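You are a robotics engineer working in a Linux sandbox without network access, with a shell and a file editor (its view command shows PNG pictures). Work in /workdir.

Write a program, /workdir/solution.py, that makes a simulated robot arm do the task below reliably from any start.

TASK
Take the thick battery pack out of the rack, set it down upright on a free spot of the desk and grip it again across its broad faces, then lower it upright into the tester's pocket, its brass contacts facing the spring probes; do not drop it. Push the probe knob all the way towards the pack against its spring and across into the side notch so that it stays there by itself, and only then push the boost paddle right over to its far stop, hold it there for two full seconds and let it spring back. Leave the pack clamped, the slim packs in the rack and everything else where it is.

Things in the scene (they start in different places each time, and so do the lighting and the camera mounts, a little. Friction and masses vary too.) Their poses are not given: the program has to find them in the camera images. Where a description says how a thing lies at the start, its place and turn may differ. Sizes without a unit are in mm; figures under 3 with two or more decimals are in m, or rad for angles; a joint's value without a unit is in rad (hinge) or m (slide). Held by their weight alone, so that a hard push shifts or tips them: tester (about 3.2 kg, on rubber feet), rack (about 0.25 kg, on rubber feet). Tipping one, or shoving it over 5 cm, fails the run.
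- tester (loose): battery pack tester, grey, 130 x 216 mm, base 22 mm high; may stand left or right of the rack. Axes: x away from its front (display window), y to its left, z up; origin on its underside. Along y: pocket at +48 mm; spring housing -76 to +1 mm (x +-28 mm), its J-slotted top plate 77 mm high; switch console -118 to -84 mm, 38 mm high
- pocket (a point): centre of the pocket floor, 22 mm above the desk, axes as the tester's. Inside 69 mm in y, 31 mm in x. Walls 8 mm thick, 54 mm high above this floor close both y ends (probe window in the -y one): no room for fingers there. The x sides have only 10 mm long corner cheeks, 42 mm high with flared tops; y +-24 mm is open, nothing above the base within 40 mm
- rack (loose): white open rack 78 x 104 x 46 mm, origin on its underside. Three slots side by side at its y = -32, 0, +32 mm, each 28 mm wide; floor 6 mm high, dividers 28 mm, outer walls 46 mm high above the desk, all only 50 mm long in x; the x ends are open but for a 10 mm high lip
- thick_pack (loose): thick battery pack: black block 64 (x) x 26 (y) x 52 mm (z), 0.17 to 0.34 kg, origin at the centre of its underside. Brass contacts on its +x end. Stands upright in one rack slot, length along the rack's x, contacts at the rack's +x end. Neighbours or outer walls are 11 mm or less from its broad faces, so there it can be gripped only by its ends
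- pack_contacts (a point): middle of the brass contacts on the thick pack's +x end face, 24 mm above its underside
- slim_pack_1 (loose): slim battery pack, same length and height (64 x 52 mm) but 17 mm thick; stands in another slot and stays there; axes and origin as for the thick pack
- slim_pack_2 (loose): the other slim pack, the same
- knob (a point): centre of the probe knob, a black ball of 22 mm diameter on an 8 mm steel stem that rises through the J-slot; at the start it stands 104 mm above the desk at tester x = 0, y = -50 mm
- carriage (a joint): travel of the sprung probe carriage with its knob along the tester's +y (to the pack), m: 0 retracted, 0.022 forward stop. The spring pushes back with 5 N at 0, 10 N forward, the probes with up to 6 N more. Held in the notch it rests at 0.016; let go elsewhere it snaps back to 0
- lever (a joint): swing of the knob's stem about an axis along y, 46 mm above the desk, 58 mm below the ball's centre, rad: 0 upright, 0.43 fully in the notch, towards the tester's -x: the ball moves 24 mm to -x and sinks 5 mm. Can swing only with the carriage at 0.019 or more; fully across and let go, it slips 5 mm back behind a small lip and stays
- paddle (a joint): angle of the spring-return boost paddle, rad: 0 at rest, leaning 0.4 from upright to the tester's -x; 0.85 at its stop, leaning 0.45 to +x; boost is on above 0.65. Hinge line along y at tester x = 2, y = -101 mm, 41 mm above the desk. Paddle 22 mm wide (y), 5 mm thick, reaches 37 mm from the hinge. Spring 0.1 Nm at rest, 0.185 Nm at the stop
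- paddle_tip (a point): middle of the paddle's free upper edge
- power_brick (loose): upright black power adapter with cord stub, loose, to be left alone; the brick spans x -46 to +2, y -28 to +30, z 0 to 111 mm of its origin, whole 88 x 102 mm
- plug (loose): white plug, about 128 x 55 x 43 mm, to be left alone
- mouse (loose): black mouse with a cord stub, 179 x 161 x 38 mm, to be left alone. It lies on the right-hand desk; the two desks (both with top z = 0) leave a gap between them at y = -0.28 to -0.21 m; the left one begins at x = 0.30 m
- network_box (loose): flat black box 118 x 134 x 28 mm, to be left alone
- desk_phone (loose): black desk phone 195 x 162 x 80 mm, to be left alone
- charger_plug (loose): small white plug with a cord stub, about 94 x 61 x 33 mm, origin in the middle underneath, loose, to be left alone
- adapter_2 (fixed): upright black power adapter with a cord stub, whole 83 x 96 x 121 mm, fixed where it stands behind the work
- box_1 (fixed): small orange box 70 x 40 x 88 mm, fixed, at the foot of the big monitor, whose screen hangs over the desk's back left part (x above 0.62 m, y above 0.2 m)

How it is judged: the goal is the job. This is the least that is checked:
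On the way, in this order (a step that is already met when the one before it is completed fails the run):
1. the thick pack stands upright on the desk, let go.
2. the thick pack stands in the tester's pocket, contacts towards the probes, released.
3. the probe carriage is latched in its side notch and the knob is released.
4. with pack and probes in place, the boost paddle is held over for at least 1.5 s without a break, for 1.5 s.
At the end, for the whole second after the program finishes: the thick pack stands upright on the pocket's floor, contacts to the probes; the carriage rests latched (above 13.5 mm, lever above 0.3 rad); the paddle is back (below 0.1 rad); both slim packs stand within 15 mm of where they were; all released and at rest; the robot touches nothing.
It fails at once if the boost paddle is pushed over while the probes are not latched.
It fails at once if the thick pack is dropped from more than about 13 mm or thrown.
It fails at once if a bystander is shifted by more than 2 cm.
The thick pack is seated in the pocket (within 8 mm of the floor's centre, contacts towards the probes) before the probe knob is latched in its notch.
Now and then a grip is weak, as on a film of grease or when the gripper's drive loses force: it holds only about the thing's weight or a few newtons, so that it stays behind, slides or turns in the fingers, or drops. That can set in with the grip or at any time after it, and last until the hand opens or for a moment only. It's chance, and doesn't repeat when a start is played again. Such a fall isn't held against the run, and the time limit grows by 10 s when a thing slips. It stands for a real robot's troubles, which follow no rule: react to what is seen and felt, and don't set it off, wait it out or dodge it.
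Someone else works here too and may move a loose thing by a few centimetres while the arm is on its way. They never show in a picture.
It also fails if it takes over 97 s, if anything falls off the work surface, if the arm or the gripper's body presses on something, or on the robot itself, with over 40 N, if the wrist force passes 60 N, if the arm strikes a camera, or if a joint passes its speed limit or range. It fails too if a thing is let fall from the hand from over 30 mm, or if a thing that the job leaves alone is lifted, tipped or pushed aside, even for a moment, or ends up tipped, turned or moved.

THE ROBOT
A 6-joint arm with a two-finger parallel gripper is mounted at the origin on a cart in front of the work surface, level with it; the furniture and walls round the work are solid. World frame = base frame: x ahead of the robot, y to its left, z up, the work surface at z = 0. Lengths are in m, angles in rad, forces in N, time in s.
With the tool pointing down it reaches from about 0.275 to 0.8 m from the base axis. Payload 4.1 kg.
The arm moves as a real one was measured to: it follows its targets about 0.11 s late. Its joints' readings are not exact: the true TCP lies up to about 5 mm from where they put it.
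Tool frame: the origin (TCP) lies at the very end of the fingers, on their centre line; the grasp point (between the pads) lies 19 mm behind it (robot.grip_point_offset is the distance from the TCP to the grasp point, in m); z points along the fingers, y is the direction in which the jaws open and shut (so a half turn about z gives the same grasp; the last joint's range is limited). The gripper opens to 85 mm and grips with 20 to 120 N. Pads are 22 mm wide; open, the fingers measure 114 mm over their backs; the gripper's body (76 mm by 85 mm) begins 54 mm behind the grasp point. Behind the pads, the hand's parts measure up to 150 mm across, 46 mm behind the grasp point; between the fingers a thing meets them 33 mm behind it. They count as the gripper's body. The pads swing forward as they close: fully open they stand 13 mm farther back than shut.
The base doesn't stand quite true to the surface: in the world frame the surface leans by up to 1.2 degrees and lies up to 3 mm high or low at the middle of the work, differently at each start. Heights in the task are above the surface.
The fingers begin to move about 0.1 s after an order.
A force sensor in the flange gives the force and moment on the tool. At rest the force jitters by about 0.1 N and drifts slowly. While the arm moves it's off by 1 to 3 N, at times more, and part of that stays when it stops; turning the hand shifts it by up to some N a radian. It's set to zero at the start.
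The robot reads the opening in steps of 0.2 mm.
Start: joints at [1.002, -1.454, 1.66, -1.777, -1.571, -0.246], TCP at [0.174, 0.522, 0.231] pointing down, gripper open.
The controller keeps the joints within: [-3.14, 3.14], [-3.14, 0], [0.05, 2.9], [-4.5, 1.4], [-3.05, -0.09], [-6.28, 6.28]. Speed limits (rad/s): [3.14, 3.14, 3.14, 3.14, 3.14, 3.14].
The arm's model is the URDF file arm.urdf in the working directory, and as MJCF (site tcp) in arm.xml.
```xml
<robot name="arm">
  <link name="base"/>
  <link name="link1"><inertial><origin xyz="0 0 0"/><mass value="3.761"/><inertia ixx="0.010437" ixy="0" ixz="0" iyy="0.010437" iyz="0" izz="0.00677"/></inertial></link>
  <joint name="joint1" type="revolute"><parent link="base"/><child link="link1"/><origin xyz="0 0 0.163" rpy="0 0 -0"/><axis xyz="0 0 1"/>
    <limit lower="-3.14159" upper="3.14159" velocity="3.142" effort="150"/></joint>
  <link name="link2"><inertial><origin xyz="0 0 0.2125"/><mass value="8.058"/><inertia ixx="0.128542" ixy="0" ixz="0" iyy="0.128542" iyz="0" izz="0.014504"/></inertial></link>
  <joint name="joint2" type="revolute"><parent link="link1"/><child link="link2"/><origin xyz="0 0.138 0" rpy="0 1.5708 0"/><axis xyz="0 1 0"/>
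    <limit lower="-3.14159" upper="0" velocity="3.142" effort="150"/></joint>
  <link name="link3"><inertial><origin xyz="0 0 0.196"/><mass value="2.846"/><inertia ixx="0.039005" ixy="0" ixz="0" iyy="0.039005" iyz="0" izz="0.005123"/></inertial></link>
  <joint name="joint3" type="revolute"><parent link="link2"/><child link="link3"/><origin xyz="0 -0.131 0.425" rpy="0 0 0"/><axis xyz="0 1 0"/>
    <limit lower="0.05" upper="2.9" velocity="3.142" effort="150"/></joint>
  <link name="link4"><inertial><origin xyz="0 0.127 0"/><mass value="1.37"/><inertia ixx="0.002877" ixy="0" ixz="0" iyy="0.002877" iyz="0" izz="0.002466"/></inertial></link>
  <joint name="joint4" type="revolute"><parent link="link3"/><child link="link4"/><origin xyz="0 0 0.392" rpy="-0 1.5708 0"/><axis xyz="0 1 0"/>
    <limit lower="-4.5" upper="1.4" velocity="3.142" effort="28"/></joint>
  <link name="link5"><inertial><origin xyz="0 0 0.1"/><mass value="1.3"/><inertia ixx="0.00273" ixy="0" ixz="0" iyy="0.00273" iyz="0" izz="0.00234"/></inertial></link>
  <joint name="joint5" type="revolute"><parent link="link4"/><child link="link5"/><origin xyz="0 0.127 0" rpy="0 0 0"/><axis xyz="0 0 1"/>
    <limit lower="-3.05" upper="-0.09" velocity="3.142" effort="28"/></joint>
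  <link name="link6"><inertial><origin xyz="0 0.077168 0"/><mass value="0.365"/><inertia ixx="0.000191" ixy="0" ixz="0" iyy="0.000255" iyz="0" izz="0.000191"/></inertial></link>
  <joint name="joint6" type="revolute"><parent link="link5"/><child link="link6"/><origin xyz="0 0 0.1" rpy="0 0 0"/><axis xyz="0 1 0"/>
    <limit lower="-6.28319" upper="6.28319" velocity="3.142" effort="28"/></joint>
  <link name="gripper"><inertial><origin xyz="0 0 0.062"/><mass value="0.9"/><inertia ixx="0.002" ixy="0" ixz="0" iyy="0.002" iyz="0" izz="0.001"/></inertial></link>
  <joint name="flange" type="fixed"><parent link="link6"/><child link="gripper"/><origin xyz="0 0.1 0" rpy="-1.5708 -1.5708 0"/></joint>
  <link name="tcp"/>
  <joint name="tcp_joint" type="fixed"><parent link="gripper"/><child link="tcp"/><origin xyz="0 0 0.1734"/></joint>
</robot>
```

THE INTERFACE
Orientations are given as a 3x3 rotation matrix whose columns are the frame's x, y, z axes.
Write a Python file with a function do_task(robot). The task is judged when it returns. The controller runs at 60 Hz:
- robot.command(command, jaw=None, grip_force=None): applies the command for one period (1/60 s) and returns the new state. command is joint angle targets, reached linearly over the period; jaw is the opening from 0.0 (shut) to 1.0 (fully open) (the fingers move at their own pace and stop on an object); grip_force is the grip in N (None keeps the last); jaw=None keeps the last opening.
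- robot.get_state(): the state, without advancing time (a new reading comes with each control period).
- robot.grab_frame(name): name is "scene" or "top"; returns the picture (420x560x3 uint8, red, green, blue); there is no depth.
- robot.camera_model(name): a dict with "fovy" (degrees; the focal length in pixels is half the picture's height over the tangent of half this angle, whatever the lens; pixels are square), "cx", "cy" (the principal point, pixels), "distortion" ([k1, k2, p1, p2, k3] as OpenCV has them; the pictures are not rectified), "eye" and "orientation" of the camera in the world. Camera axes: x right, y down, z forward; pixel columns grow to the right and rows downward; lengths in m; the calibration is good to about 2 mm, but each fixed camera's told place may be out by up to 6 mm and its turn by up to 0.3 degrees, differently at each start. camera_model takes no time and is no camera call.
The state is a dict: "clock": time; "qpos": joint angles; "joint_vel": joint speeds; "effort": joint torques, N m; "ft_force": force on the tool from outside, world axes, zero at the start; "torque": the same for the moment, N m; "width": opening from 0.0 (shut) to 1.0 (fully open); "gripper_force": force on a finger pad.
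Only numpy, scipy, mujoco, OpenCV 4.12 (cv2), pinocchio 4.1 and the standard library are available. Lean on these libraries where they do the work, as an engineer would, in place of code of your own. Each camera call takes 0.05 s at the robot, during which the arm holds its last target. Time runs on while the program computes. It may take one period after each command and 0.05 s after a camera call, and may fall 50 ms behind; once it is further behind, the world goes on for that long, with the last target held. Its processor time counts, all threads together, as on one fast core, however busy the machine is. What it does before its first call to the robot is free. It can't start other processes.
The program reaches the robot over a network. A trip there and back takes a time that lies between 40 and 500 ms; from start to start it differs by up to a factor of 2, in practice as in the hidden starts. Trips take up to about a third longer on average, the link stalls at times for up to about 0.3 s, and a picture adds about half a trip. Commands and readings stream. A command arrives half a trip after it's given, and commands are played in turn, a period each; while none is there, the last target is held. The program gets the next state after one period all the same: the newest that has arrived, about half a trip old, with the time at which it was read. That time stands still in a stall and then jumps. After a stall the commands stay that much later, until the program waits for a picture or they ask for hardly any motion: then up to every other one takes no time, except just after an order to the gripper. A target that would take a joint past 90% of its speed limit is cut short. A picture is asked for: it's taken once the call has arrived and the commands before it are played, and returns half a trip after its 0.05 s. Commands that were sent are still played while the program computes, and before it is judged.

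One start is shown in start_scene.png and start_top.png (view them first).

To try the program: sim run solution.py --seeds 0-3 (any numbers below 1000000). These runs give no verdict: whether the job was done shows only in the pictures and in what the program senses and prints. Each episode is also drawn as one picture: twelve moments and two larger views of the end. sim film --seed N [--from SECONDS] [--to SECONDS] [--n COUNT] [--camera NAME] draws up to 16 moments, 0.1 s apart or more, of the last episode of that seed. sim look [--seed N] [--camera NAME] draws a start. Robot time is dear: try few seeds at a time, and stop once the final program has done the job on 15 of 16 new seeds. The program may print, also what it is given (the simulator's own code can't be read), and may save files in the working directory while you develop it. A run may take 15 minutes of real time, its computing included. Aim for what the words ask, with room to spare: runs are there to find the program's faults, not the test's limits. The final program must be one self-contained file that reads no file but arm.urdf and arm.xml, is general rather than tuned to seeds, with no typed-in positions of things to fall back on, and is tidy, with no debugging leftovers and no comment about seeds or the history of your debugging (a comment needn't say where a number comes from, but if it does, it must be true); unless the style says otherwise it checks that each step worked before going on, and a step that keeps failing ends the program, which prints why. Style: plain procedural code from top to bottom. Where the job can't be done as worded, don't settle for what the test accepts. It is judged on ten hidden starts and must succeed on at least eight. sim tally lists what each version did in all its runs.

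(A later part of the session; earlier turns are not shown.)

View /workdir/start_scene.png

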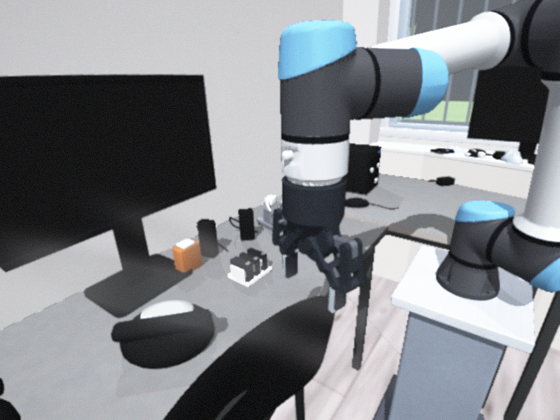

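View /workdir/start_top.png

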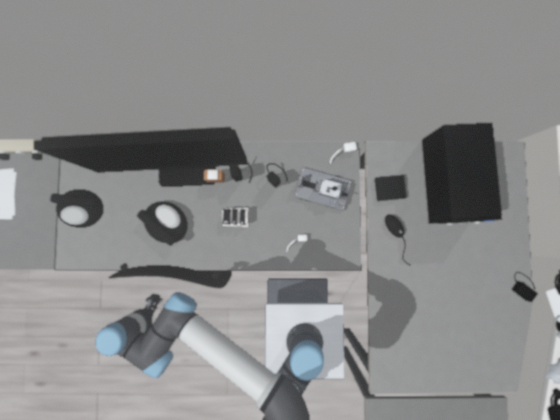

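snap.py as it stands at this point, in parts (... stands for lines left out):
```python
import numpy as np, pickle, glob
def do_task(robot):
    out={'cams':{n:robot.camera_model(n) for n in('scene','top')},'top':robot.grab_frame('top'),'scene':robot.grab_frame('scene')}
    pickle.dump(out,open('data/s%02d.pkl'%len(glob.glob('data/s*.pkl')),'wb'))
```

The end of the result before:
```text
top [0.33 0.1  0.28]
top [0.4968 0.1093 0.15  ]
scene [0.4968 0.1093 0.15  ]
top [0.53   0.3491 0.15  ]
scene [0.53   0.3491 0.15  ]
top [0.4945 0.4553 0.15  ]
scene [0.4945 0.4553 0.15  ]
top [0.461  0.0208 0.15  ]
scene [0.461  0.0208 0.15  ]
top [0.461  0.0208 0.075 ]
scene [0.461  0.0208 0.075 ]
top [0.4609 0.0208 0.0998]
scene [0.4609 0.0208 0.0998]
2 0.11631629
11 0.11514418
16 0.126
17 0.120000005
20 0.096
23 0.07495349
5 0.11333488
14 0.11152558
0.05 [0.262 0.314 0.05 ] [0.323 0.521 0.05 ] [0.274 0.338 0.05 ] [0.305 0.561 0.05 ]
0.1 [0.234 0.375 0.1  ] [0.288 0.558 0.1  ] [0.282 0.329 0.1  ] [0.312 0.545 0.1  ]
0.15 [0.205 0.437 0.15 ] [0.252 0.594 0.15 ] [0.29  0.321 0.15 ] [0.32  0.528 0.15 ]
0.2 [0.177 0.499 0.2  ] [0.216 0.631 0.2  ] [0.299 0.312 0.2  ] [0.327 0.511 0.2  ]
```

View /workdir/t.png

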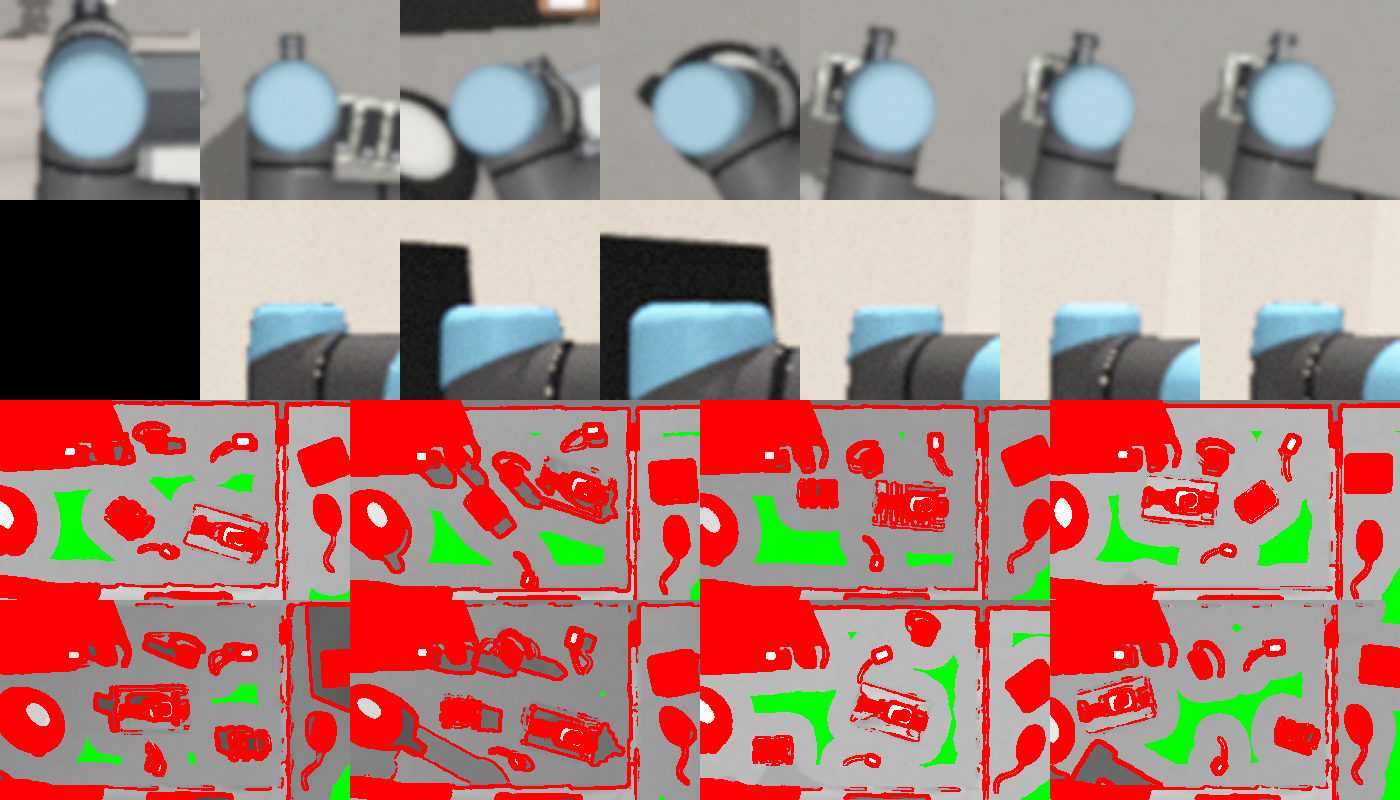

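```bash
cd /workdir; cat > solution.py <<'E'
"""Move the thick battery pack from its rack into the tester, latch the probes, hold the boost paddle.

Things are found by fitting simple solid models to the top picture. That camera is tied to the
arm by watching the blue wrist cap and the pack the arm has set down; heights come from touch.
Lengths are in m, except in the solid models and where they are multiplied by MM.
"""
from types import SimpleNamespace

import cv2
import mujoco
import numpy as np
from scipy.optimize import least_squares
from scipy.spatial.transform import Rotation

MM = 1e-3
RATE = 60
UP = np.array([0.0, 0.0, 1.0])

FULL_OPENING = 85 * MM
WRIST_TO_TCP = 0.2734       # moments are reported about the last joint's origin
CAP_HEIGHT, CAP_RADIUS = 0.320, 0.0385   # rim of the blue wrist cap, above the TCP
TRAVEL_Z = 0.16             # TCP height that clears everything on the desk
GRIP_HEIGHT = 18 * MM       # TCP above the underside of a gripped pack

PACK_LENGTH, PACK_WIDTH, PACK_HEIGHT = 64 * MM, 26 * MM, 52 * MM
SLOT_PITCH, RACK_FLOOR = 32 * MM, 6 * MM
POCKET_Y, POCKET_FLOOR, CHEEK_TOP, WALL_TOP = 48 * MM, 22 * MM, 64 * MM, 76 * MM
KNOB_Y, KNOB_Z, KNOB_SIZE, STEM, NOTCH_ANGLE = -50 * MM, 104 * MM, 22 * MM, 58 * MM, 0.43
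PADDLE_Y = -101 * MM
HOLD_TIME = 2.3

MAP_ORIGIN, MAP_SHAPE, CELL = np.array([0.25, -0.40]), (330, 190), 3 * MM   # plan view: rows y, columns x
FINE = 6                    # drawn samples per pixel, each way


class Setback(Exception):
    """A step did not work this time."""


def rot_z(angle):
    return Rotation.from_euler("z", angle).as_matrix()


def nearest_turn(angle, near, period=2 * np.pi):
    """The angle, give or take whole periods, that lies closest to `near`."""
    return angle + period * round((near - angle) / period)


def to_world(pose, x, y, z):
    """A point given in the axes of a thing whose pose is (x, y, yaw)."""
    return np.array([pose[0], pose[1], 0.0]) + rot_z(pose[2]) @ [x, y, z]


# ---------------------------------------------------------------- solid models (mm)
# A face is (corners, surface name). The shade of each surface is fitted to the picture.

def prism(outline, z0, z1, top, sides=()):
    low, high = (np.c_[outline, np.full(len(outline), z)] for z in (z0, z1))
    faces = [(np.array([low[i - 1], low[i], high[i], high[i - 1]]), sides[i % len(sides)])
             for i in range(len(outline) if sides else 0)]
    return faces + [(high, top)]


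def patch(x0, x1, y0, y1, z, name):
    return prism([(x0, y0), (x1, y0), (x1, y1), (x0, y1)], z, z, name)


def box(x0, x1, y0, y1, z0, z1, top, side):
    return prism([(x0, y0), (x1, y0), (x1, y1), (x0, y1)], z0, z1, top, (side + " x", side + " y"))


def rounded(x0, x1, y0, y1, r):
    centres = [(x1 - r, y1 - r), (x0 + r, y1 - r), (x0 + r, y0 + r), (x1 - r, y0 + r)]
    return [(x + r * np.cos(a), y + r * np.sin(a))
            for k, (x, y) in enumerate(centres) for a in np.radians(90 * k + np.array([10, 45, 80]))]


def placed(faces, turn, shift):
    return [(corners @ turn.T + shift, name) for corners, name in faces]


def make_model(ground, parts):
    """`ground` is drawn first, then the parts that stand on it, the farthest first."""
    faces = ground + [face for part in parts for face in part]
    names = ["desk"] + sorted({name for _, name in faces})
    return SimpleNamespace(
        names=names,
        surface=[names.index(name) for _, name in faces],
        points=np.vstack([c for c, _ in faces]) * MM,
        first=np.cumsum([0] + [len(c) for c, _ in faces]),
        normals=np.array([np.cross(c[1] - c[0], c[2] - c[1]) for c, _ in faces]),
        part=np.repeat(np.arange(len(parts) + 1), [len(ground)] + [len(part) for part in parts]),
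        centres=np.array([np.vstack([c for c, _ in part]).mean(0) for part in parts]) * MM)


def pack_faces(half=13):
    """A pack has a label on each broad face and a light tag on top, at the end without contacts."""
    faces = prism([(-32, -half), (32, -half), (32, half), (-32, half)], 0, 52, "pack", ("pack side",))
    for side in (-1, 1):
        label = np.array([(-26, side * half, 9), (19, side * half, 9), (19, side * half, 32), (-26, side * half, 32)])
        faces.append((label[::-side], "label"))
    return faces + patch(-30, -18, 3 - half, half - 3, 52, "tag")


def rack_model(thick_slot, emptied=False):
    parts = [box(-25, 25, y - 1.5, y + 1.5, 6, 28, "divider", "rack") for y in (-16, 16)]
    parts += [box(-25, 25, y - 3, y + 3, 6, 46, "rack", "rack") for y in (-49, 49)]
    parts += [placed(pack_faces(13 if slot == thick_slot else 8.5), np.eye(3), [0, 32 * slot, 6])
              for slot in (-1, 0, 1) if not (emptied and slot == thick_slot)]
    return make_model(box(-39, 39, -52, 52, 0, 9, "tray", "rack"), parts)


def tester_model(loaded=False, latched=False):
    base = prism(rounded(-65, 65, -122, 94, 6), 4, 22, "base", ("base side",)) + patch(-11.5, 11.5, 16.5, 79.5, 22, "mat")
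    console = box(-45, 45, -118, -84, 22, 38, "console", "wall") + patch(-24, 24, -117, -85, 40, "hinge")
    console.append((np.array([(-13, -112, 74), (2, -112, 45), (2, -90, 45), (-13, -90, 74)]), "black"))
    x, y, z = (-22, -34, 100) if latched else (0, -50, 104)
    housing = box(-28, 28, -76, 1, 22, 76, "rim", "wall") + prism(rounded(-28.5, 28.5, -77, 2, 8), 77, 77, "plate")
    housing += patch(-5, 5, -55, -24, 77, "slot") + patch(-18, -5, -38, -24, 77, "notch")
    housing += prism(rounded(x - 9.5, x + 9.5, y - 9.5, y + 9.5, 9.5), z, z, "black")
    parts = [console, housing] + [box(-23, 23, y, y + 8, 22, 76, "rim", "wall") for y in (5.5, 82.5)]
    parts += [box(x, x + 5, y, y + 10, 22, 64, "rim", "wall") for x in (-20.5, 15.5) for y in (13.5, 72.5)]
    if loaded:
        parts.append(placed(pack_faces(), rot_z(-np.pi / 2), [0, 49, 22]))
    return make_model(base, parts)


# Rough shades for the first, coarse match; surfaces not listed look like the desk.
TYPICAL_SHADE = {"desk": 160, "mat": 55, "plate": 245, "notch": 110, "black": 40, "hinge": 115, "tray": 215,
                 "rack": 220, "divider": 215, "pack": 55, "pack side": 40, "label": 200, "tag": 140}


# ---------------------------------------------------------------- pictures

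def make_camera(told, blur):
    focal = 210 / np.tan(np.radians(told["fovy"]) / 2)
    return SimpleNamespace(K=np.array([[focal, 0, told["cx"]], [0, focal, told["cy"]], [0, 0, 1]]),
                           distortion=np.array(told["distortion"], float), eye=np.array(told["eye"], float),
                           axes=np.array(told["orientation"], float), blur=blur)


def project(cam, points):
    local = (np.reshape(points, (-1, 3)) - cam.eye) @ cam.axes
    return cv2.projectPoints(local, np.zeros(3), np.zeros(3), cam.K, cam.distortion)[0].reshape(-1, 2)


def unproject(cam, pixels, z):
    flat = cv2.undistortPoints(np.reshape(pixels, (-1, 1, 2)).astype(float), cam.K, cam.distortion).reshape(-1, 2)
    rays = np.c_[flat, np.ones(len(flat))] @ cam.axes.T
    return cam.eye + rays * (z - cam.eye[2]) / rays[:, 2:]


def grey(picture):
    return cv2.cvtColor(picture, cv2.COLOR_RGB2GRAY).astype(np.float32)


def world_points(model, pose):
    return model.points @ rot_z(pose[2]).T + [pose[0], pose[1], 0]


def window(cam, model, pose, margin):
    """The rows and columns of the picture round a model, as slices."""
    pixels = project(cam, world_points(model, pose))
    u0, v0 = np.maximum(pixels.min(0).astype(int) - margin, 0)
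    u1, v1 = np.minimum(pixels.max(0).astype(int) + margin + 2, [560, 420])
    return slice(v0, v1), slice(u0, u1)


def draw(cam, model, pose, area):
    """Which surface is seen at each fine sample of a window."""
    rows, cols = area
    turn, points = rot_z(pose[2]), world_points(model, pose)
    corners = (project(cam, points) - [cols.start - 0.5, rows.start - 0.5]) * FINE - 0.5
    corners = np.round(corners * 16).astype(np.int32)
    facing = np.sum((model.normals @ turn.T) * (cam.eye - points[model.first[:-1]]), axis=1) > 0
    distance = np.linalg.norm((model.centres @ turn.T)[:, :2] + pose[:2] - cam.eye[:2], axis=1)
    out = np.zeros(((rows.stop - rows.start) * FINE, (cols.stop - cols.start) * FINE), np.uint8)
    for i in np.argsort(-np.r_[np.inf, distance][model.part], kind="stable"):
        if facing[i]:
            cv2.fillConvexPoly(out, corners[model.first[i]:model.first[i + 1]], model.surface[i], cv2.LINE_8, 4)
    return out


def soften(cam, fine):
    coarse = cv2.resize(fine, None, fx=1 / FINE, fy=1 / FINE, interpolation=cv2.INTER_AREA)
    return cv2.GaussianBlur(coarse.astype(np.float32), (0, 0), cam.blur)


def render(cam, model, pose, area, shades=None):
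    table = np.zeros(256, np.uint8)
    table[:len(model.names)] = shades if shades is not None else [
        TYPICAL_SHADE.get(name, TYPICAL_SHADE["desk"]) for name in model.names]
    return soften(cam, cv2.LUT(draw(cam, model, pose, area), table))


def weighted_solve(matrix, target, weights):
    weighted = matrix.T * weights
    return np.linalg.solve(weighted @ matrix + 0.02 * np.eye(matrix.shape[1]), weighted @ target)


def fit(cam, image, model, pose, rounds=7, margin=1):
    """Refine a pose, together with the surfaces' shades, until the model looks like the picture."""
    pose = np.array(pose, float)
    area = window(cam, model, pose, 6)
    steps = np.array([MM, MM, MM / np.abs(model.points[:, :2]).max()])
    for count in range(rounds):
        surfaces = draw(cam, model, pose, area)
        cover = np.array([soften(cam, cv2.compare(surfaces, k, cv2.CMP_EQ)) / 255 for k in range(len(model.names))])
        if count < 3:
            mask = cv2.dilate(np.uint8(cover[0] < 0.5), np.ones((2 * margin + 1,) * 2)) > 0
        mix, seen = cover[:, mask].T, image[area][mask]
        weights = np.ones(len(seen))
        for _ in range(2):
            shades = seen.mean() + weighted_solve(mix, seen - seen.mean(), weights)
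            error = seen - mix @ shades
            weights = 1 / (1 + (error / (24 if count < 2 else 12)) ** 2)
        halved = np.clip(shades / 2 + 50, 0, 255)
        slopes = [(render(cam, model, pose + step, area, halved) - render(cam, model, pose - step, area, halved))[mask]
                  for step in np.diag(steps)]
        change = weighted_solve(np.c_[np.transpose(slopes), mix], error, weights)[:3]
        pose += np.clip(change, -3, 3) * steps
        if count > 1 and np.abs(change).max() < 0.1:
            break
    return SimpleNamespace(pose=pose, model=model, shade=dict(zip(model.names, shades)),
                           misfit=np.mean(np.log1p((error / (0.25 * seen.std())) ** 2)),
                           explained=1 - np.mean(error ** 2) / seen.var())


def map_cells(step=1):
    """World x and y of the plan view's cells."""
    rows, cols = (np.arange(n // step) * step + (step - 1) / 2 for n in MAP_SHAPE)
    return np.meshgrid(MAP_ORIGIN[0] + cols * CELL, MAP_ORIGIN[1] + rows * CELL)


def plan_view(cam, image, z):
    """The picture laid out on the level plane at height z."""
    x, y = map_cells(2)
    pixels = project(cam, np.dstack([x, y, np.full(x.shape, z)])).reshape(*x.shape, 2).astype(np.float32)
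    return cv2.remap(image, cv2.resize(pixels, MAP_SHAPE[::-1]), None, cv2.INTER_LINEAR)


def footprint(thing):
    """The plan view's cells that a fitted thing covers."""
    cells = np.int32((world_points(thing.model, thing.pose)[:, :2] - MAP_ORIGIN) / CELL)
    return cv2.fillConvexPoly(np.zeros(MAP_SHAPE, np.uint8), cv2.convexHull(cells), 1) > 0


def search(plan, model, yaws, near=None, radius=0.09):
    """The pose at which a model seen from straight above matches the plan view best."""
    half = int(np.linalg.norm(model.points[:, :2], axis=1).max() / CELL) + 5
    above = SimpleNamespace(K=np.array([[100 / CELL, 0, half], [0, -100 / CELL, half], [0, 0, 1]]),
                            distortion=np.zeros(5), eye=100 * UP, axes=np.diag([1.0, -1, -1]), blur=1.3)
    sketch = render(above, model, np.zeros(3), (slice(0, 2 * half + 1),) * 2)
    corner = np.zeros(2, int)
    if near is not None:
        middle, reach = np.int32((near[:2] - MAP_ORIGIN) / CELL), int(radius / CELL) + half
        corner = np.maximum(middle - reach, 0)
        plan = plan[corner[1]:middle[1] + reach, corner[0]:middle[0] + reach]
    best_score, best_pose = -1, None
    for yaw in yaws:
        turned = cv2.warpAffine(sketch, cv2.getRotationMatrix2D((half, half), -np.degrees(yaw), 1), sketch.shape,
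                                borderMode=cv2.BORDER_REPLICATE)
        x, y, w, h = cv2.boundingRect(cv2.dilate(np.uint8(abs(turned - TYPICAL_SHADE["desk"]) > 8), np.ones((5, 5))))
        _, score, _, at = cv2.minMaxLoc(cv2.matchTemplate(plan, turned[y:y + h, x:x + w], cv2.TM_CCOEFF_NORMED))
        if score > best_score:
            best_score, best_pose = score, np.r_[MAP_ORIGIN + (corner + at + half - [x, y]) * CELL, yaw]
    return best_pose


def edge_field(image):
    """The direction of the edges, with their strength levelled out."""
    slope = np.dstack([cv2.Sobel(image, cv2.CV_32F, 1, 0), cv2.Sobel(image, cv2.CV_32F, 0, 1)])
    return slope / np.sqrt(np.sum(slope ** 2, axis=2, keepdims=True) + 60 ** 2)


# ---------------------------------------------------------------- moving the arm

ARM_MODEL = mujoco.MjModel.from_xml_path("arm.xml")
ARM_DATA = mujoco.MjData(ARM_MODEL)


def tcp_pose(joints):
    ARM_DATA.qpos[:] = joints
    mujoco.mj_kinematics(ARM_MODEL, ARM_DATA)
    return ARM_DATA.site("tcp").xpos.copy(), ARM_DATA.site("tcp").xmat.reshape(3, 3).copy()


def hand_axes(yaw, tilt=0.0):
    """The hand points down with its jaws along `yaw`, then is tilted about the jaws' line."""
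    return Rotation.from_euler("xz", [tilt, yaw]).as_matrix() @ [[0, 1, 0], [1, 0, 0], [0, 0, -1]]


def solve_joints(hand, joints):
    """Joint angles near `joints` for a hand pose (x, y, z, yaw, tilt)."""
    jacobian, axes = np.zeros((6, 6)), hand_axes(*hand[3:])
    for _ in range(30):
        position, reached = tcp_pose(joints)
        error = np.r_[hand[:3] - position, Rotation.from_matrix(axes @ reached.T).as_rotvec()]
        if np.abs(error).max() < 1e-6:
            if np.all((joints > ARM_MODEL.jnt_range[:, 0]) & (joints < ARM_MODEL.jnt_range[:, 1])):
                return joints
            break
        mujoco.mj_comPos(ARM_MODEL, ARM_DATA)
        mujoco.mj_jacSite(ARM_MODEL, ARM_DATA, jacobian[:3], jacobian[3:], ARM_DATA.site("tcp").id)
        change = np.linalg.solve(jacobian, error)
        joints = joints + change * min(1, 0.3 / np.abs(change).max())
    raise Setback("the place is out of the arm's reach")


def connect(robot):
    state = robot.get_state()
    position, axes = tcp_pose(state["qpos"])
    return SimpleNamespace(robot=robot, states=[state], joints=np.array(state["qpos"]), jaw=1.0, force=40,
                           hand=np.r_[position, np.arctan2(axes[1, 1], axes[0, 1]), 0.0], held_width=None)


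def tcp_now(arm):
    return tcp_pose(arm.states[-1]["qpos"])[0]


def opening(arm):
    return arm.states[-1]["width"] * FULL_OPENING


def tick(arm, hand=None):
    """One control period. Tells whether a new reading came."""
    if hand is not None:
        arm.joints, arm.hand = solve_joints(hand, arm.joints), hand
    state = arm.robot.command(arm.joints, arm.jaw, arm.force)
    if state["clock"] <= arm.states[-1]["clock"]:
        return False
    arm.states.append(state)
    return True


def hold(arm, seconds):
    """Keep still until that much time's worth of readings has come."""
    count = 0
    while count < seconds * RATE:
        count += tick(arm)


def settle(arm):
    """Wait until the arm has caught up with its target."""
    for _ in range(int(1.5 * RATE)):
        fresh = tick(arm)
        if fresh and np.abs(arm.states[-1]["joint_vel"]).max() < 0.012 and np.abs(
                arm.states[-1]["qpos"] - arm.joints).max() < 0.003:
            return


def check_held(arm):
    if arm.held_width is not None and abs(opening(arm) - arm.held_width) > 4 * MM:
        raise Setback("it slipped out of the fingers")


def move(arm, position, yaw=None, tilt=0.0, speed=0.5):
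    """A smooth straight move."""
    start = arm.hand
    span = np.r_[position, start[3] if yaw is None else yaw, tilt] - start
    path = [arm.joints]
    for share in np.linspace(0.125, 1, 8):
        path.append(solve_joints(start + share * span, path[-1]))
    length, sweep = np.linalg.norm(span[:3]), 8 * np.abs(np.diff(path, axis=0)).max()
    count = int(RATE * max(0.2, 1.875 * length / speed, np.sqrt(3 * length), 1.875 * sweep / 2.2, np.sqrt(0.7 * sweep)))
    for u in np.arange(1, count + 1) / count:
        tick(arm, start + span * u ** 3 * (10 - 15 * u + 6 * u * u))


def shift(arm, offset, speed=0.5):
    move(arm, arm.hand[:3] + offset, tilt=arm.hand[4], speed=speed)


def rise(arm, z=TRAVEL_Z, speed=0.5):
    if arm.hand[2] < z - MM:
        shift(arm, (z - arm.hand[2]) * UP, speed)


def set_jaw(arm, width):
    arm.jaw = width / FULL_OPENING


def open_jaw(arm, width):
    arm.held_width = None
    set_jaw(arm, width)
    for _ in range(int(1.5 * RATE)):
        tick(arm)
        if abs(opening(arm) - width) < 2 * MM:
            return
    raise Setback("the fingers are blocked")


def grip(arm, width, force):
    """Close on something that should be `width` wide."""
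    before, arm.jaw, arm.force = opening(arm), 0.0, force
    for _ in range(2 * RATE):
        tick(arm)
        recent = [state["width"] * FULL_OPENING for state in arm.states[-8:]]
        if max(recent) < before - 2 * MM and np.ptp(recent) < 0.3 * MM:
            break
    if abs(opening(arm) - width) > 3 * MM:
        raise Setback(f"the fingers closed to {opening(arm) / MM:.0f} mm instead of {width / MM:.0f} mm")
    arm.held_width = opening(arm)


def load(states):
    """Mean force and moment of some readings."""
    return np.mean([np.r_[state["ft_force"], state["torque"]] for state in states], axis=0)


def rest_load(arm):
    settle(arm)
    hold(arm, 0.1)
    return load(arm.states[-8:])


def side_force(change):
    """Level force on the fingertips, from the moment, which is much steadier than the force reading."""
    return np.array([-change[4], change[3], 0.0]) / WRIST_TO_TCP


def creep(arm, path, stop):
    """Follow the TCP positions of `path`, a period each, until stop() holds. Tells whether it did.

    While the link stalls, and for as long again, the arm waits, so that it never runs on blindly.
    """
    pause = 0
    for position in list(path) + [None] * int(0.25 * RATE):
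        while True:
            moving = pause <= 2 and position is not None
            fresh = tick(arm, np.r_[position, arm.hand[3:]] if moving else None)
            pause = max(pause - 1, 0) if fresh else pause + 1
            check_held(arm)
            if fresh and stop():
                return True
            if moving or position is None:
                break
    return False


def line(start, end, speed):
    return list(np.linspace(start, end, int(np.linalg.norm(end - start) / speed * RATE) + 2)[1:])


def feel_down(arm, legs, limit=3.5):
    """Go down through (height, speed) legs until something is touched, and ease off at once.

    Returns None, or the TCP height at the touch and the load that it caused.
    """
    rest = rest_load(arm)
    path = [arm.hand[:3]]
    for z, speed in legs:
        if z < path[-1][2]:
            path += line(path[-1], np.r_[arm.hand[:2], z], speed)

    def touched():
        change = load(arm.states[-2:]) - rest
        return change[2] > limit + (2 if arm.held_width else 0) or np.linalg.norm(side_force(change)) > limit

    if not creep(arm, path, touched):
        return None
    z, first = tcp_now(arm)[2], len(arm.states) - 1
    for position in np.linspace(arm.hand[:3], np.r_[arm.hand[:2], z], 3)[1:]:
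        tick(arm, np.r_[position, arm.hand[3:]])
    hold(arm, 0.25)
    hardest = sorted(arm.states[first:], key=lambda state: np.linalg.norm(state["ft_force"] - rest[:3]))[-7:]
    print("touch", round(z, 4), load(hardest) - rest)
    return SimpleNamespace(z=z, load=load(hardest) - rest)


def push_to_stop(arm, rest, direction, free, farthest):
    """Push a sprung part briskly for `free`, then slowly until the force rises sharply at its stop."""
    def resistance(states):
        return -side_force(load(states) - rest) @ direction

    start = arm.hand[:3]
    if creep(arm, line(start, start + free * direction, 18 * MM), lambda: resistance(arm.states[-2:]) > 20):
        shift(arm, -3 * MM * direction)
        raise Setback("the push met an obstacle")
    slow = line(arm.hand[:3], start + farthest * direction, 3 * MM)
    if not creep(arm, slow, lambda: resistance(arm.states[-2:]) > max(5, resistance(arm.states[-14:-11])) + 2.5):
        raise Setback("the push did not reach the stop")
    print("stop after", (arm.hand[:3] - start) @ direction, resistance(arm.states[-2:]))


# ---------------------------------------------------------------- finding things

def take_pictures(arm, world):
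    settle(arm)
    world.top_image = grey(arm.robot.grab_frame("top"))
    world.scene_image = grey(arm.robot.grab_frame("scene"))
    world.plan = plan_view(world.top, world.top_image, 0.055)


def look(arm, world, y):
    """Draw the hand back to the desk's front edge, beside `y`, and take both pictures."""
    rise(arm)
    aside = np.clip(y + (0.12 if y < 0.1 else -0.12), -0.05, 0.25)
    move(arm, [0.36 if arm.held_width else 0.31, aside, TRAVEL_Z + 0.02])
    take_pictures(arm, world)


def find_tester(world, loaded=False, latched=False):
    model = tester_model(loaded, latched)
    if world.tester is None:
        pose = search(world.plan, model, np.radians(np.arange(-180, 180, 10)))
    else:
        pose = search(world.plan, model, world.tester.pose[2] + np.radians(np.arange(-24, 25, 6)), world.tester.pose)
    found = fit(world.top, world.top_image, model, pose, margin=2)
    print("tester", found.pose, round(found.explained, 2), round(found.misfit, 2))
    if found.explained < 0.5:
        raise Setback("the tester is not to be seen")
    world.tester = found


def aligned_scene(world, model, pose):
    """The scene camera, with its picture shifted to agree with the top camera about one thing."""
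    rows, cols = area = window(world.scene, model, pose, 2)
    around = world.scene_image[rows.start - 9:rows.stop + 9, cols.start - 9:cols.stop + 9]
    _, score, _, at = cv2.minMaxLoc(cv2.matchTemplate(around, render(world.scene, model, pose, area), cv2.TM_CCOEFF_NORMED))
    cam = SimpleNamespace(**vars(world.scene))
    cam.K = cam.K + np.c_[np.zeros((3, 2)), [at[0] - 9, at[1] - 9, 0]]
    return cam, score


def find_rack(world):
    """Find the rack, which way round it stands, and the slot with the thick pack."""
    pose = search(world.plan, rack_model(None), np.radians(np.arange(-90, 90, 7.5)))
    ways = [[fit(world.top, world.top_image, rack_model(slot), pose + [0, 0, turn], 5, 0) for slot in (-1, 0, 1)]
            for turn in (0, np.pi)]
    fits = min(ways, key=lambda way: min(f.misfit for f in way))
    doubt = np.log([f.misfit for f in fits])
    print("top", [[round(f.misfit, 2) for f in w] for w in ways], doubt - doubt.min())
    pose = fits[doubt.argmin()].pose
    scene, match = aligned_scene(world, rack_model(None), pose)
    if match > 0.6:
        extra = np.log([fit(scene, world.scene_image, f.model, pose, 5, 0).misfit for f in fits])
        print("scene", round(match, 2), extra - extra.min())
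        doubt += extra
    world.rack = fit(world.top, world.top_image, fits[doubt.argmin()].model, pose)
    world.slot = int(doubt.argmin()) - 1
    print("rack", world.rack.pose, world.slot, round(world.rack.explained, 2))
    if world.rack.explained < 0.55:
        raise Setback("the rack is not to be seen")


def find_free_spot(world):
    """A clear place on the left-hand desk, seen by both cameras, with a short way to and from it."""
    def clearance(blocked):
        return cv2.distanceTransform(np.uint8(~blocked), cv2.DIST_L2, 5) * CELL

    def edges(plan):
        return cv2.morphologyEx(cv2.GaussianBlur(plan, (0, 0), 0.7), cv2.MORPH_GRADIENT, np.ones((3, 3)))

    x, y = map_cells()
    usable = (x > 0.39) & (np.hypot(x, y) < 0.68) & (y > -0.14) & (y < 0.45) & ((x < 0.52) | (y < 0.1))
    plan, side = plan_view(world.top, world.top_image, 0), plan_view(world.scene, world.scene_image, 0.02)
    desk, black = np.median(plan[usable]), world.rack.shade["pack"]
    cords = np.maximum(*(cv2.morphologyEx(plan, kind, np.ones((7, 7))) for kind in (cv2.MORPH_BLACKHAT, cv2.MORPH_TOPHAT)))
    things = (plan < black + 0.25 * (desk - black)) | (plan > 1.15 * desk) | (cords > 0.12 * desk)
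    room = clearance(things | footprint(world.tester) | footprint(world.rack))
    side_desk = np.median(side[usable])
    hidden = (edges(side) > 0.15 * side_desk) | (side < 0.5 * side_desk)
    ways = sum(np.hypot(x - thing.pose[0], y - thing.pose[1]) for thing in (world.rack, world.tester))
    merit = (np.minimum(room, 0.105) + 0.4 * np.minimum(clearance(edges(plan) > 0.07 * desk), 0.05)
             + 0.4 * np.minimum(clearance(hidden), 0.04) - 0.04 * ways)
    best = np.argmax(np.where(usable & (room > 0.065), merit, -np.inf))
    print("spot", x.flat[best], y.flat[best], room.flat[best])
    if not usable.flat[best]:
        raise Setback("there is no free spot on the desk")
    return np.array([x.flat[best], y.flat[best]])


def find_standing_pack(world, near):
    model = make_model([], [pack_faces()])
    pose = search(world.plan, model, np.radians(np.arange(-90, 90, 10)), near, 0.06)
    fits = [fit(world.top, world.top_image, model, pose + [0, 0, turn], margin=2) for turn in (0, np.pi)]
    found = max(fits, key=lambda f: f.shade["tag"] - f.shade["pack"])
    print("pack", found.pose, [(round(f.explained, 2), round(f.shade["tag"] - f.shade["pack"])) for f in fits])
    if found.explained < 0.7:
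        raise Setback("the pack is not standing where it was put")
    return found


def cap_offset(arm, world):
    """Where the arm says its blue wrist cap is, less where the top camera sees it."""
    cap = tcp_now(arm) + CAP_HEIGHT * UP
    corner = np.int32(project(world.top, cap)[0]) - 26
    crop = arm.robot.grab_frame("top")[corner[1]:corner[1] + 53, corner[0]:corner[0] + 53].astype(np.float32)
    blue = cv2.resize(crop[..., 2] - crop[..., 0], None, fx=4, fy=4, interpolation=cv2.INTER_CUBIC)
    inside, outside = np.median(blue[90:122, 90:122]), np.percentile(blue, 30)
    if inside - outside < 15:
        raise Setback("the wrist cap is not to be seen")
    outlines = cv2.findContours(np.uint8(blue > (inside + outside) / 2), cv2.RETR_EXTERNAL, cv2.CHAIN_APPROX_NONE)[0]
    outline = max(outlines, key=lambda c: cv2.pointPolygonTest(c, (106, 106), True))
    rim = unproject(world.top, (outline + 0.5) / 4 - 0.5 + corner, cap[2])[:, :2]
    # On the side nearer the camera the cap's blue flank shows as well, so that side is left out.
    rim = rim[(rim - rim.mean(0)) @ (cap - world.top.eye)[:2] > -0.04 * CAP_RADIUS]
    centre = least_squares(lambda c: np.linalg.norm(rim - c, axis=1) - CAP_RADIUS, cap[:2], loss="soft_l1", f_scale=MM / 2).x
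    return cap[:2] - centre


def correct_camera(world, offset, *things):
    """Shift the top camera, and with it everything that it has located."""
    world.top.eye[:2] += offset
    for thing in (world.tester, world.rack) + things:
        thing.pose[:2] += offset


def check_unmoved(arm, world, thing, name):
    """From above a thing the arm hides it, so the scene camera tells whether it is still in place."""
    reach = 12
    rows, cols = area = window(world.scene, thing.model, thing.pose, 4)
    mask = cv2.dilate(np.uint8(soften(world.scene, cv2.compare(draw(world.scene, thing.model, thing.pose, area), 0, cv2.CMP_GT)) > 128),
                      np.ones((5, 5)))
    before = edge_field(world.scene_image[area]) * mask[..., None]
    now = grey(arm.robot.grab_frame("scene"))[rows.start - reach:rows.stop + reach, cols.start - reach:cols.stop + reach]
    _, score, _, at = cv2.minMaxLoc(cv2.matchTemplate(edge_field(now), before, cv2.TM_CCORR) / np.sum(before ** 2))
    print("unmoved?", name, round(score, 2), np.subtract(at, reach))
    if at != (reach, reach) or score < 0.35:
        raise Setback(f"the {name} has been moved")


# ---------------------------------------------------------------- the steps

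def hover(arm, position, yaw):
    """Go over a place at travel height, then down to it."""
    rise(arm)
    move(arm, np.r_[position[:2], max(position[2], TRAVEL_Z)], yaw)
    if position[2] < TRAVEL_Z:
        move(arm, position)
    settle(arm)


def touch_top(arm, expected, name):
    """Lower the shut fingers on to something; returns how much higher than expected it is."""
    shift(arm, (expected + 11 * MM - arm.hand[2]) * UP)
    touch = feel_down(arm, [(expected - 10 * MM, 10 * MM)])
    if touch is None:
        raise Setback(f"the fingers did not find the top of {name}")
    return touch.z - expected


def take_from_rack(arm, world):
    def pack_place(z):
        return to_world(world.rack.pose, 0, world.slot * SLOT_PITCH, z)

    set_jaw(arm, FULL_OPENING)
    hover(arm, pack_place(0.09), nearest_turn(world.rack.pose[2], 0, np.pi))
    offset = cap_offset(arm, world)
    print("cap", offset)
    correct_camera(world, offset)
    check_unmoved(arm, world, world.rack, "rack")
    move(arm, pack_place(0.056))
    if feel_down(arm, [(0.036, 18 * MM)]):
        raise Setback("the fingers landed on something at the rack")
    move(arm, pack_place(RACK_FLOOR + GRIP_HEIGHT))
    settle(arm)
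    grip(arm, PACK_LENGTH, 40)
    rise(arm, 0.075, speed=0.1)
    rise(arm)
    check_held(arm)


def set_down(arm, world, spot):
    """Stand the pack on the desk, turned much as it will be in the pocket."""
    # Edges that run along the top camera's pixel rows can't be located finely: keep them slanted.
    slant = nearest_turn(world.tester.pose[2], 0, np.pi / 2)
    yaw = world.tester.pose[2] - slant + np.copysign(max(abs(slant), 0.2), slant) - np.pi / 2
    hover(arm, np.r_[spot, GRIP_HEIGHT + 0.04], nearest_turn(yaw, arm.hand[3], np.pi))
    if not feel_down(arm, [(GRIP_HEIGHT + 7 * MM, 22 * MM), (GRIP_HEIGHT - 14 * MM, 10 * MM)]):
        raise Setback("the pack did not meet the desk")
    world.put_at = np.r_[tcp_now(arm)[:2], arm.hand[3]]
    open_jaw(arm, FULL_OPENING)


def calibrate_on_pack(world, pack):
    """The fingers centred the pack lengthwise, so its place shows what error the camera has left."""
    along = rot_z(world.put_at[2])[:2, 0]
    error = world.put_at[:2] - pack.pose[:2]
    turn = nearest_turn(pack.pose[2], world.put_at[2], np.pi) - world.put_at[2]
    print("pack error", error @ rot_z(world.put_at[2])[:2, :2], turn)
    if np.linalg.norm(error) < 8 * MM and abs(turn) < 0.08:
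        correct_camera(world, (error @ along) * along, pack)
        pack.pose[2] -= turn


def grip_across(arm, world, pack):
    """Returns the angle from the hand's yaw to the direction in which the contacts face."""
    set_jaw(arm, 0)
    hover(arm, to_world(pack.pose, 0, 0, 0.085), nearest_turn(pack.pose[2] + np.pi / 2, world.tester.pose[2], np.pi))
    check_unmoved(arm, world, pack, "pack")
    world.desk_z = touch_top(arm, PACK_HEIGHT, "the pack")
    shift(arm, 4 * MM * UP)
    open_jaw(arm, 62 * MM)
    if feel_down(arm, [(world.desk_z + PACK_HEIGHT - 10 * MM, 18 * MM)]):
        raise Setback("the fingers landed on the pack")
    move(arm, to_world(pack.pose, 0, 0, world.desk_z + GRIP_HEIGHT))
    settle(arm)
    grip(arm, PACK_WIDTH, 60)
    return pack.pose[2] - arm.hand[3]


def insert(arm, world, contacts):
    """Lower the held pack into the pocket, stepping aside from whatever it touches on the way."""
    pose, level = world.tester.pose, world.desk_z + GRIP_HEIGHT
    axes = rot_z(pose[2])
    hover(arm, to_world(pose, 0, POCKET_Y, level + WALL_TOP + 40 * MM), nearest_turn(pose[2] - np.pi / 2 - contacts, 0))
    check_held(arm)
    check_unmoved(arm, world, world.tester, "tester")
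    legs = [(level + WALL_TOP + 6 * MM, 22 * MM), (level + WALL_TOP - 6 * MM, 9 * MM), (level + CHEEK_TOP - 8 * MM, 13 * MM),
            (level + POCKET_FLOOR + 6 * MM, 22 * MM), (level + POCKET_FLOOR - 10 * MM, 10 * MM)]
    for _ in range(7):
        touch = feel_down(arm, legs)
        if touch is None:
            raise Setback("the pack did not meet the pocket's floor")
        force, moment = touch.load[:3] @ axes, touch.load[3:] @ axes
        from_below = force[2] > np.hypot(force[0], force[1])
        if from_below and touch.z - level < CHEEK_TOP - 15 * MM:
            open_jaw(arm, 44 * MM)
            return
        if from_below and touch.z - level > (CHEEK_TOP + WALL_TOP) / 2:
            end = np.sign(moment[0] - (WRIST_TO_TCP + GRIP_HEIGHT) * force[1])
            aside = [0, -3 * MM * end, 0]
        else:
            aside = np.r_[force[:2], 0] / np.hypot(force[0], force[1]) * 2 * MM
        print("aside", aside, force, moment)
        shift(arm, 3 * MM * UP)
        shift(arm, axes @ aside)
    raise Setback("the pack does not go into the pocket")


def check_seated(arm, world):
    """Touch the top of the pack in the pocket; this also gives the tester's height."""
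    rise(arm, world.desk_z + 0.095)
    set_jaw(arm, 0)
    open_jaw(arm, 0)
    world.tester_z = world.desk_z + touch_top(arm, world.desk_z + POCKET_FLOOR + PACK_HEIGHT, "the pack in the pocket")
    print("tester_z", world.tester_z, world.desk_z)


def latch_probes(arm, world):
    pose = world.tester.pose
    across, forward, _ = rot_z(pose[2]).T
    # The hand stands a little ahead of the ball, so that closing pushes it along, not against its back stop.
    place = to_world(pose, 0, KNOB_Y + 2 * MM, world.tester_z + KNOB_Z - 12 * MM)
    set_jaw(arm, 48 * MM)
    hover(arm, place + 35 * MM * UP, nearest_turn(pose[2] + np.pi / 2, arm.hand[3], np.pi))
    check_unmoved(arm, world, world.tester, "tester")
    if feel_down(arm, [(place[2], 25 * MM)]):
        raise Setback("the fingers landed on the knob")
    rest = rest_load(arm)
    grip(arm, KNOB_SIZE, 40)
    push_to_stop(arm, rest, forward, 17 * MM, 27 * MM)
    shift(arm, -1.2 * MM * forward)

    pushing, start = rest_load(arm), arm.hand[:3]
    angles = np.r_[np.arange(0, NOTCH_ANGLE - 0.04, 0.3 / RATE), np.arange(NOTCH_ANGLE - 0.04, NOTCH_ANGLE + 0.04, 0.08 / RATE)]
    arc = [start - STEM * (np.sin(a) * across + (1 - np.cos(a)) * UP) for a in angles]
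    hit = creep(arm, arc, lambda: side_force(load(arm.states[-2:]) - pushing) @ across > 5)
    swing = (start - arm.hand[:3]) @ across
    print("swing", swing, hit)
    if swing < 20 * MM:
        raise Setback("the knob did not go across")
    shift(arm, 0.7 * MM * across)

    def unloaded():
        return -side_force(load(arm.states[-2:]) - rest) @ forward < 4

    caught = creep(arm, line(arm.hand[:3], arm.hand[:3] - 9 * MM * forward, 6 * MM), unloaded)
    print("caught", caught)
    open_jaw(arm, 48 * MM)


def is_latched(world):
    """Whether the top picture shows the black ball over the notch and not at its resting place."""
    def shade(x, y, z):
        pixel = project(world.top, to_world(world.tester.pose, x, y, z))[0]
        return cv2.getRectSubPix(world.top_image, (3, 3), tuple(pixel)).mean()

    notch, home, plate = shade(-22 * MM, -34 * MM, 0.1), shade(0, KNOB_Y, KNOB_Z), shade(16 * MM, -20 * MM, 0.077)
    print("latched?", notch, home, plate)
    return notch < 0.6 * plate and notch < home - 0.1 * plate


def boost(arm, world):
    pose = world.tester.pose
    across = rot_z(pose[2])[:, 0]
    place = to_world(pose, -34 * MM, PADDLE_Y, world.tester_z + 66 * MM)
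    set_jaw(arm, 0)
    hover(arm, place + 55 * MM * UP, nearest_turn(pose[2] + np.pi / 2, arm.hand[3], np.pi))
    check_unmoved(arm, world, world.tester, "tester")
    move(arm, place + 15 * MM * UP)
    if feel_down(arm, [(place[2], 18 * MM)]):
        raise Setback("the fingers landed on the paddle")
    rest = rest_load(arm)
    push_to_stop(arm, rest, across, 29 * MM, 42 * MM)
    shift(arm, -0.3 * MM * across)
    first = len(arm.states)
    hold(arm, HOLD_TIME)
    weakest = min(-side_force(load([state]) - rest) @ across for state in arm.states[first:])
    print("weakest", weakest)
    move(arm, place, speed=0.06)
    if weakest < 4:
        raise Setback("the paddle did not stay over")


def do_task(robot):
    arm = connect(robot)
    world = SimpleNamespace(top=make_camera(robot.camera_model("top"), 1.0),
                            scene=make_camera(robot.camera_model("scene"), 0.7), tester=None)
    try:
        rise(arm, 0.25)
        look(arm, world, 0.2)
        find_tester(world)
        find_rack(world)
        spot = find_free_spot(world)
        take_from_rack(arm, world)
        set_down(arm, world, spot)
        look(arm, world, spot[1])
        find_tester(world)
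        pack = find_standing_pack(world, spot)
        calibrate_on_pack(world, pack)
        insert(arm, world, grip_across(arm, world, pack))
        check_seated(arm, world)
        look(arm, world, world.tester.pose[1])
        find_tester(world, True)
        is_latched(world)
        latch_probes(arm, world)
        look(arm, world, world.tester.pose[1])
        find_tester(world, True, True)
        if not is_latched(world):
            raise Setback("not latched")
        boost(arm, world)
        look(arm, world, world.tester.pose[1])
        find_tester(world, True, True)
        is_latched(world)
    except Setback as why:
        print("stopped:", why)
        rise(arm)
        look(arm, world, 0.2)
E
cat > dev.sh <<'E'
cat solution.py rec.py > dev.py; sim run dev.py --seeds $1
E
cat > offline.py <<'E'
import solution as S, pickle, numpy as np, time, cv2
from types import SimpleNamespace as NS
from an import load
np.set_printoptions(precision=3,suppress=True,linewidth=200)
d=load(67647)
w=NS(top=S.make_camera(d['cams']['top'],1.))
for n,im,s,i in d['shots'][1:15]:
    if n=='top': print(S.tcp_pose(s['qpos'])[0],S.cap_offset(NS(states=[s],robot=NS(grab_frame=lambda n:im)),w)*1e3)
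for i in range(24):
    d=pickle.load(open('data/s%02d.pkl'%i,'rb')); t=time.time()
    w=NS(top=S.make_camera(d['cams']['top'],1.),scene=S.make_camera(d['cams']['scene'],.7),tester=None,top_image=S.grey(d['top']),scene_image=S.grey(d['scene']))
    w.plan=S.plan_view(w.top,w.top_image,.055); print('--',i); S.find_tester(w); S.find_rack(w); S.find_free_spot(w); print(round(time.time()-t,2))
E
python offline.py | sed 's/np.float64//g' | awk '/^--/{printf "\n"} {printf "%s | ", $0}'
```

```text
[0.33 0.1  0.28] [ 1.692 -6.594] | [0.497 0.109 0.15 ] [ 3.931 -7.919] | [0.53  0.349 0.15 ] [ 6.582 -6.146] | [0.494 0.455 0.15 ] [ 4.62  -5.792] | [0.461 0.021 0.15 ] [  3.021 -10.754] | [0.461 0.021 0.075] [  3.294 -10.879] | [0.461 0.021 0.1  ] [  3.163 -10.696] | 
-- 0 | tester [0.526 0.357 0.315] 0.95 0.39 | top [[(1.06), (0.61), (1.05)], [(1.31), (0.87), (1.29)]] [0.551 0.    0.536] | rack [ 0.457  0.029 -0.183] 0 0.91 | spot 0.61 0.043999999999999984 0.104934886 | 0.39 | 
-- 1 | tester [ 0.533 -0.016 -0.34 ] 0.93 0.49 | top [[(0.97), (0.73), (0.58)], [(0.87), (0.99), (1.23)]] [0.514 0.236 0.   ] | scene 0.86 [0.2   0.236 0.   ] | rack [ 0.418  0.257 -0.045] 1 0.92 | spot 0.517 0.395 0.10312559 | 0.48 | 
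-- 2 | tester [ 0.451 -0.059 -0.287] 0.88 0.61 | top [[(0.97), (0.83), (0.77)], [(1.07), (1.19), (1.24)]] [0.237 0.079 0.   ] | rack [ 0.492  0.218 -0.724] 1 0.81 | spot 0.394 0.33199999999999996 0.105000004 | 0.48 | 
-- 3 | tester [0.46  0.299 0.054] 0.94 0.47 | top [[(0.76), (0.48), (0.84)], [(1.09), (0.68), (1.05)]] [0.465 0.    0.555] | rack [ 0.429 -0.045 -0.358] 0 0.94 | spot 0.5469999999999999 -0.139 0.10066979 | 0.43 | 
-- 4 | tester [ 0.459  0.379 -0.148] 0.94 0.49 | top [[(0.52), (0.73), (0.99)], [(1.24), (0.97), (0.74)]] [0.    0.339 0.641] | rack [ 0.631 -0.09  -0.039] -1 0.93 | spot 0.595 0.09799999999999998 0.10608838 | 0.42 | 
-- 5 | tester [ 0.516  0.042 -0.294] 0.9 0.67 | top [[(1.08), (0.83), (0.57)], [(0.88), (1.16), (1.37)]] [0.64  0.376 0.   ] | scene 0.75 [0.198 0.132 0.   ] | rack [0.396 0.375 0.029] 1 0.92 | spot 0.514 0.251 0.10558138 | 0.52 | 
-- 6 | tester [ 0.485 -0.097 -0.083] 0.87 0.66 | top [[(1.09), (0.79), (0.35)], [(0.63), (1.07), (1.25)]] [1.146 0.829 0.   ] | scene 0.91 [0.437 0.364 0.   ] | rack [ 0.469  0.366 -0.3  ] 1 0.97 | spot 0.517 0.19999999999999996 0.10549768 | 0.51 | 
-- 7 | tester [ 0.454  0.21  -0.198] 0.89 0.65 | top [[(0.88), (0.54), (0.86)], [(1.05), (0.71), (1.0)]] [0.501 0.    0.473] | rack [ 0.568 -0.16   0.005] 0 0.93 | spot 0.523 -0.013000000000000012 0.096497685 | 0.25 | 
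-- 8 | tester [ 0.55  -0.014  0.205] 0.95 0.41 | top [[(0.85), (0.67), (0.43)], [(0.79), (1.1), (1.27)]] [0.685 0.443 0.   ] | scene 0.76 [0.392 0.31  0.   ] | rack [ 0.539  0.323 -0.249] 1 0.95 | spot 0.391 0.22099999999999997 0.104869775 | 0.29 | 
-- 9 | tester [0.546 0.332 0.183] 0.9 0.57 | top [[(0.87), (0.84), (0.46)], [(0.8), (1.09), (1.23)]] [0.631 0.595 0.   ] | rack [ 0.481 -0.019  0.591] 1 0.93 | spot 0.577 0.09799999999999998 0.104934886 | 0.22 | 
-- 10 | tester [ 0.479 -0.08   0.189] 0.93 0.51 | top [[(1.19), (0.99), (0.43)], [(0.57), (1.15), (1.27)]] [1.01  0.826 0.   ] | scene 0.87 [0.329 0.245 0.   ] | rack [0.505 0.388 0.177] 1 0.94 | spot 0.499 0.22399999999999998 0.1061814 | 0.3 | 
-- 11 | tester [ 0.59  -0.053 -0.32 ] 0.82 0.84 | top [[(0.46), (1.1), (1.06)], [(1.38), (1.39), (0.79)]] [0.    0.875 0.844] | scene 0.64 [0.    0.609 0.644] | rack [ 0.524  0.189 -0.885] -1 0.92 | spot 0.41200000000000003 0.28700000000000003 0.10499999 | 0.32 | 
-- 12 | tester [ 0.492  0.346 -0.236] 0.91 0.61 | top [[(0.92), (1.04), (0.38)], [(0.67), (1.37), (1.24)]] [0.895 1.019 0.   ] | rack [0.455 0.06  0.278] 1 0.95 | spot 0.583 0.09499999999999997 0.091088384 | 0.25 | 
-- 13 | tester [ 0.525  0.219 -0.153] 0.91 0.64 | top [[(0.63), (0.3), (0.64)], [(0.85), (0.49), (0.8)]] [0.743 0.    0.76 ] | rack [ 0.527 -0.111 -0.477] 0 0.97 | spot 0.403 -0.028000000000000025 0.10486048 | 0.22 | 
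-- 14 | tester [0.528 0.408 0.263] 0.92 0.5 | top [[(0.58), (0.68), (0.9)], [(1.21), (1.04), (0.88)]] [0.    0.163 0.445] | rack [ 0.443 -0.141 -0.334] -1 0.88 | spot 0.40900000000000003 0.20899999999999996 0.106744185 | 0.26 | 
-- 15 | tester [ 0.522  0.033 -0.318] 0.89 0.68 | top [[(1.08), (0.87), (0.5)], [(0.72), (1.06), (1.31)]] [0.768 0.553 0.   ] | scene 0.72 [0.159 0.175 0.   ] | rack [0.523 0.23  0.084] 1 0.94 | spot 0.391 0.33799999999999997 0.105000004 | 0.29 | 
-- 16 | tester [ 0.534 -0.018 -0.095] 0.87 0.76 | top [[(1.23), (0.74), (0.98)], [(1.15), (0.95), (1.44)]] [0.507 0.    0.284] | scene 0.82 [0.201 0.    0.186] | rack [ 0.567  0.241 -0.007] 0 0.87 | spot 0.42100000000000004 0.28700000000000003 0.105000004 | 0.3 | 
-- 17 | tester [ 0.548  0.222 -0.109] 0.94 0.46 | top [[(0.71), (0.33), (0.71)], [(1.09), (0.67), (1.08)]] [0.779 0.    0.78 ] | rack [ 0.54  -0.019  0.647] 0 0.97 | spot 0.391 0.347 0.104860485 | 0.24 | 
-- 18 | tester [ 0.508  0.334 -0.288] 0.91 0.57 | top [[(0.86), (0.93), (0.39)], [(0.6), (1.08), (1.02)]] [0.784 0.864 0.   ] | rack [ 0.495 -0.093 -0.224] 1 0.95 | spot 0.55 0.055999999999999994 0.106772095 | 0.24 | 
-- 19 | tester [ 0.5    0.215 -0.309] 0.95 0.42 | top [[(0.56), (0.81), (0.95)], [(1.08), (0.97), (0.72)]] [0.    0.381 0.532] | rack [ 0.588 -0.059  0.026] -1 0.92 | spot 0.397 0.401 0.105000004 | 0.42 | 
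-- 20 | tester [0.516 0.156 0.003] 0.7 1.14 | top [[(0.96), (0.85), (1.03)], [(1.17), (0.99), (1.08)]] [0.116 0.    0.186] | rack [ 0.413 -0.144  0.076] 0 0.71 | spot 0.391 0.33199999999999996 0.098269776 | 0.38 | 
-- 21 | tester [ 0.495 -0.02  -0.29 ] 0.88 0.63 | top [[(0.65), (1.0), (1.02)], [(1.26), (1.16), (0.89)]] [0.    0.434 0.453] | scene 0.86 [0.    0.2   0.236] | rack [ 0.581  0.201 -0.183] -1 0.88 | spot 0.445 0.272 0.10672559 | 0.55 | 
-- 22 | tester [0.525 0.293 0.113] 0.87 0.77 | top [[(0.39), (0.89), (1.12)], [(1.3), (1.17), (0.7)]] [0.    0.829 1.054] | rack [ 0.629 -0.093  0.575] -1 0.96 | spot 0.469 -0.010000000000000009 0.11386047 | 0.37 | 
-- 23 | tester [ 0.448 -0.021 -0.259] 0.9 0.65 | top [[(0.96), (0.85), (0.57)], [(0.9), (1.18), (1.21)]] [0.512 0.394 0.   ] | scene 0.8 [0.304 0.289 0.   ] | rack [ 0.505  0.261 -0.086] 1 0.9 | spot 0.565 -0.139 0.07249769 | 0.3 |
```

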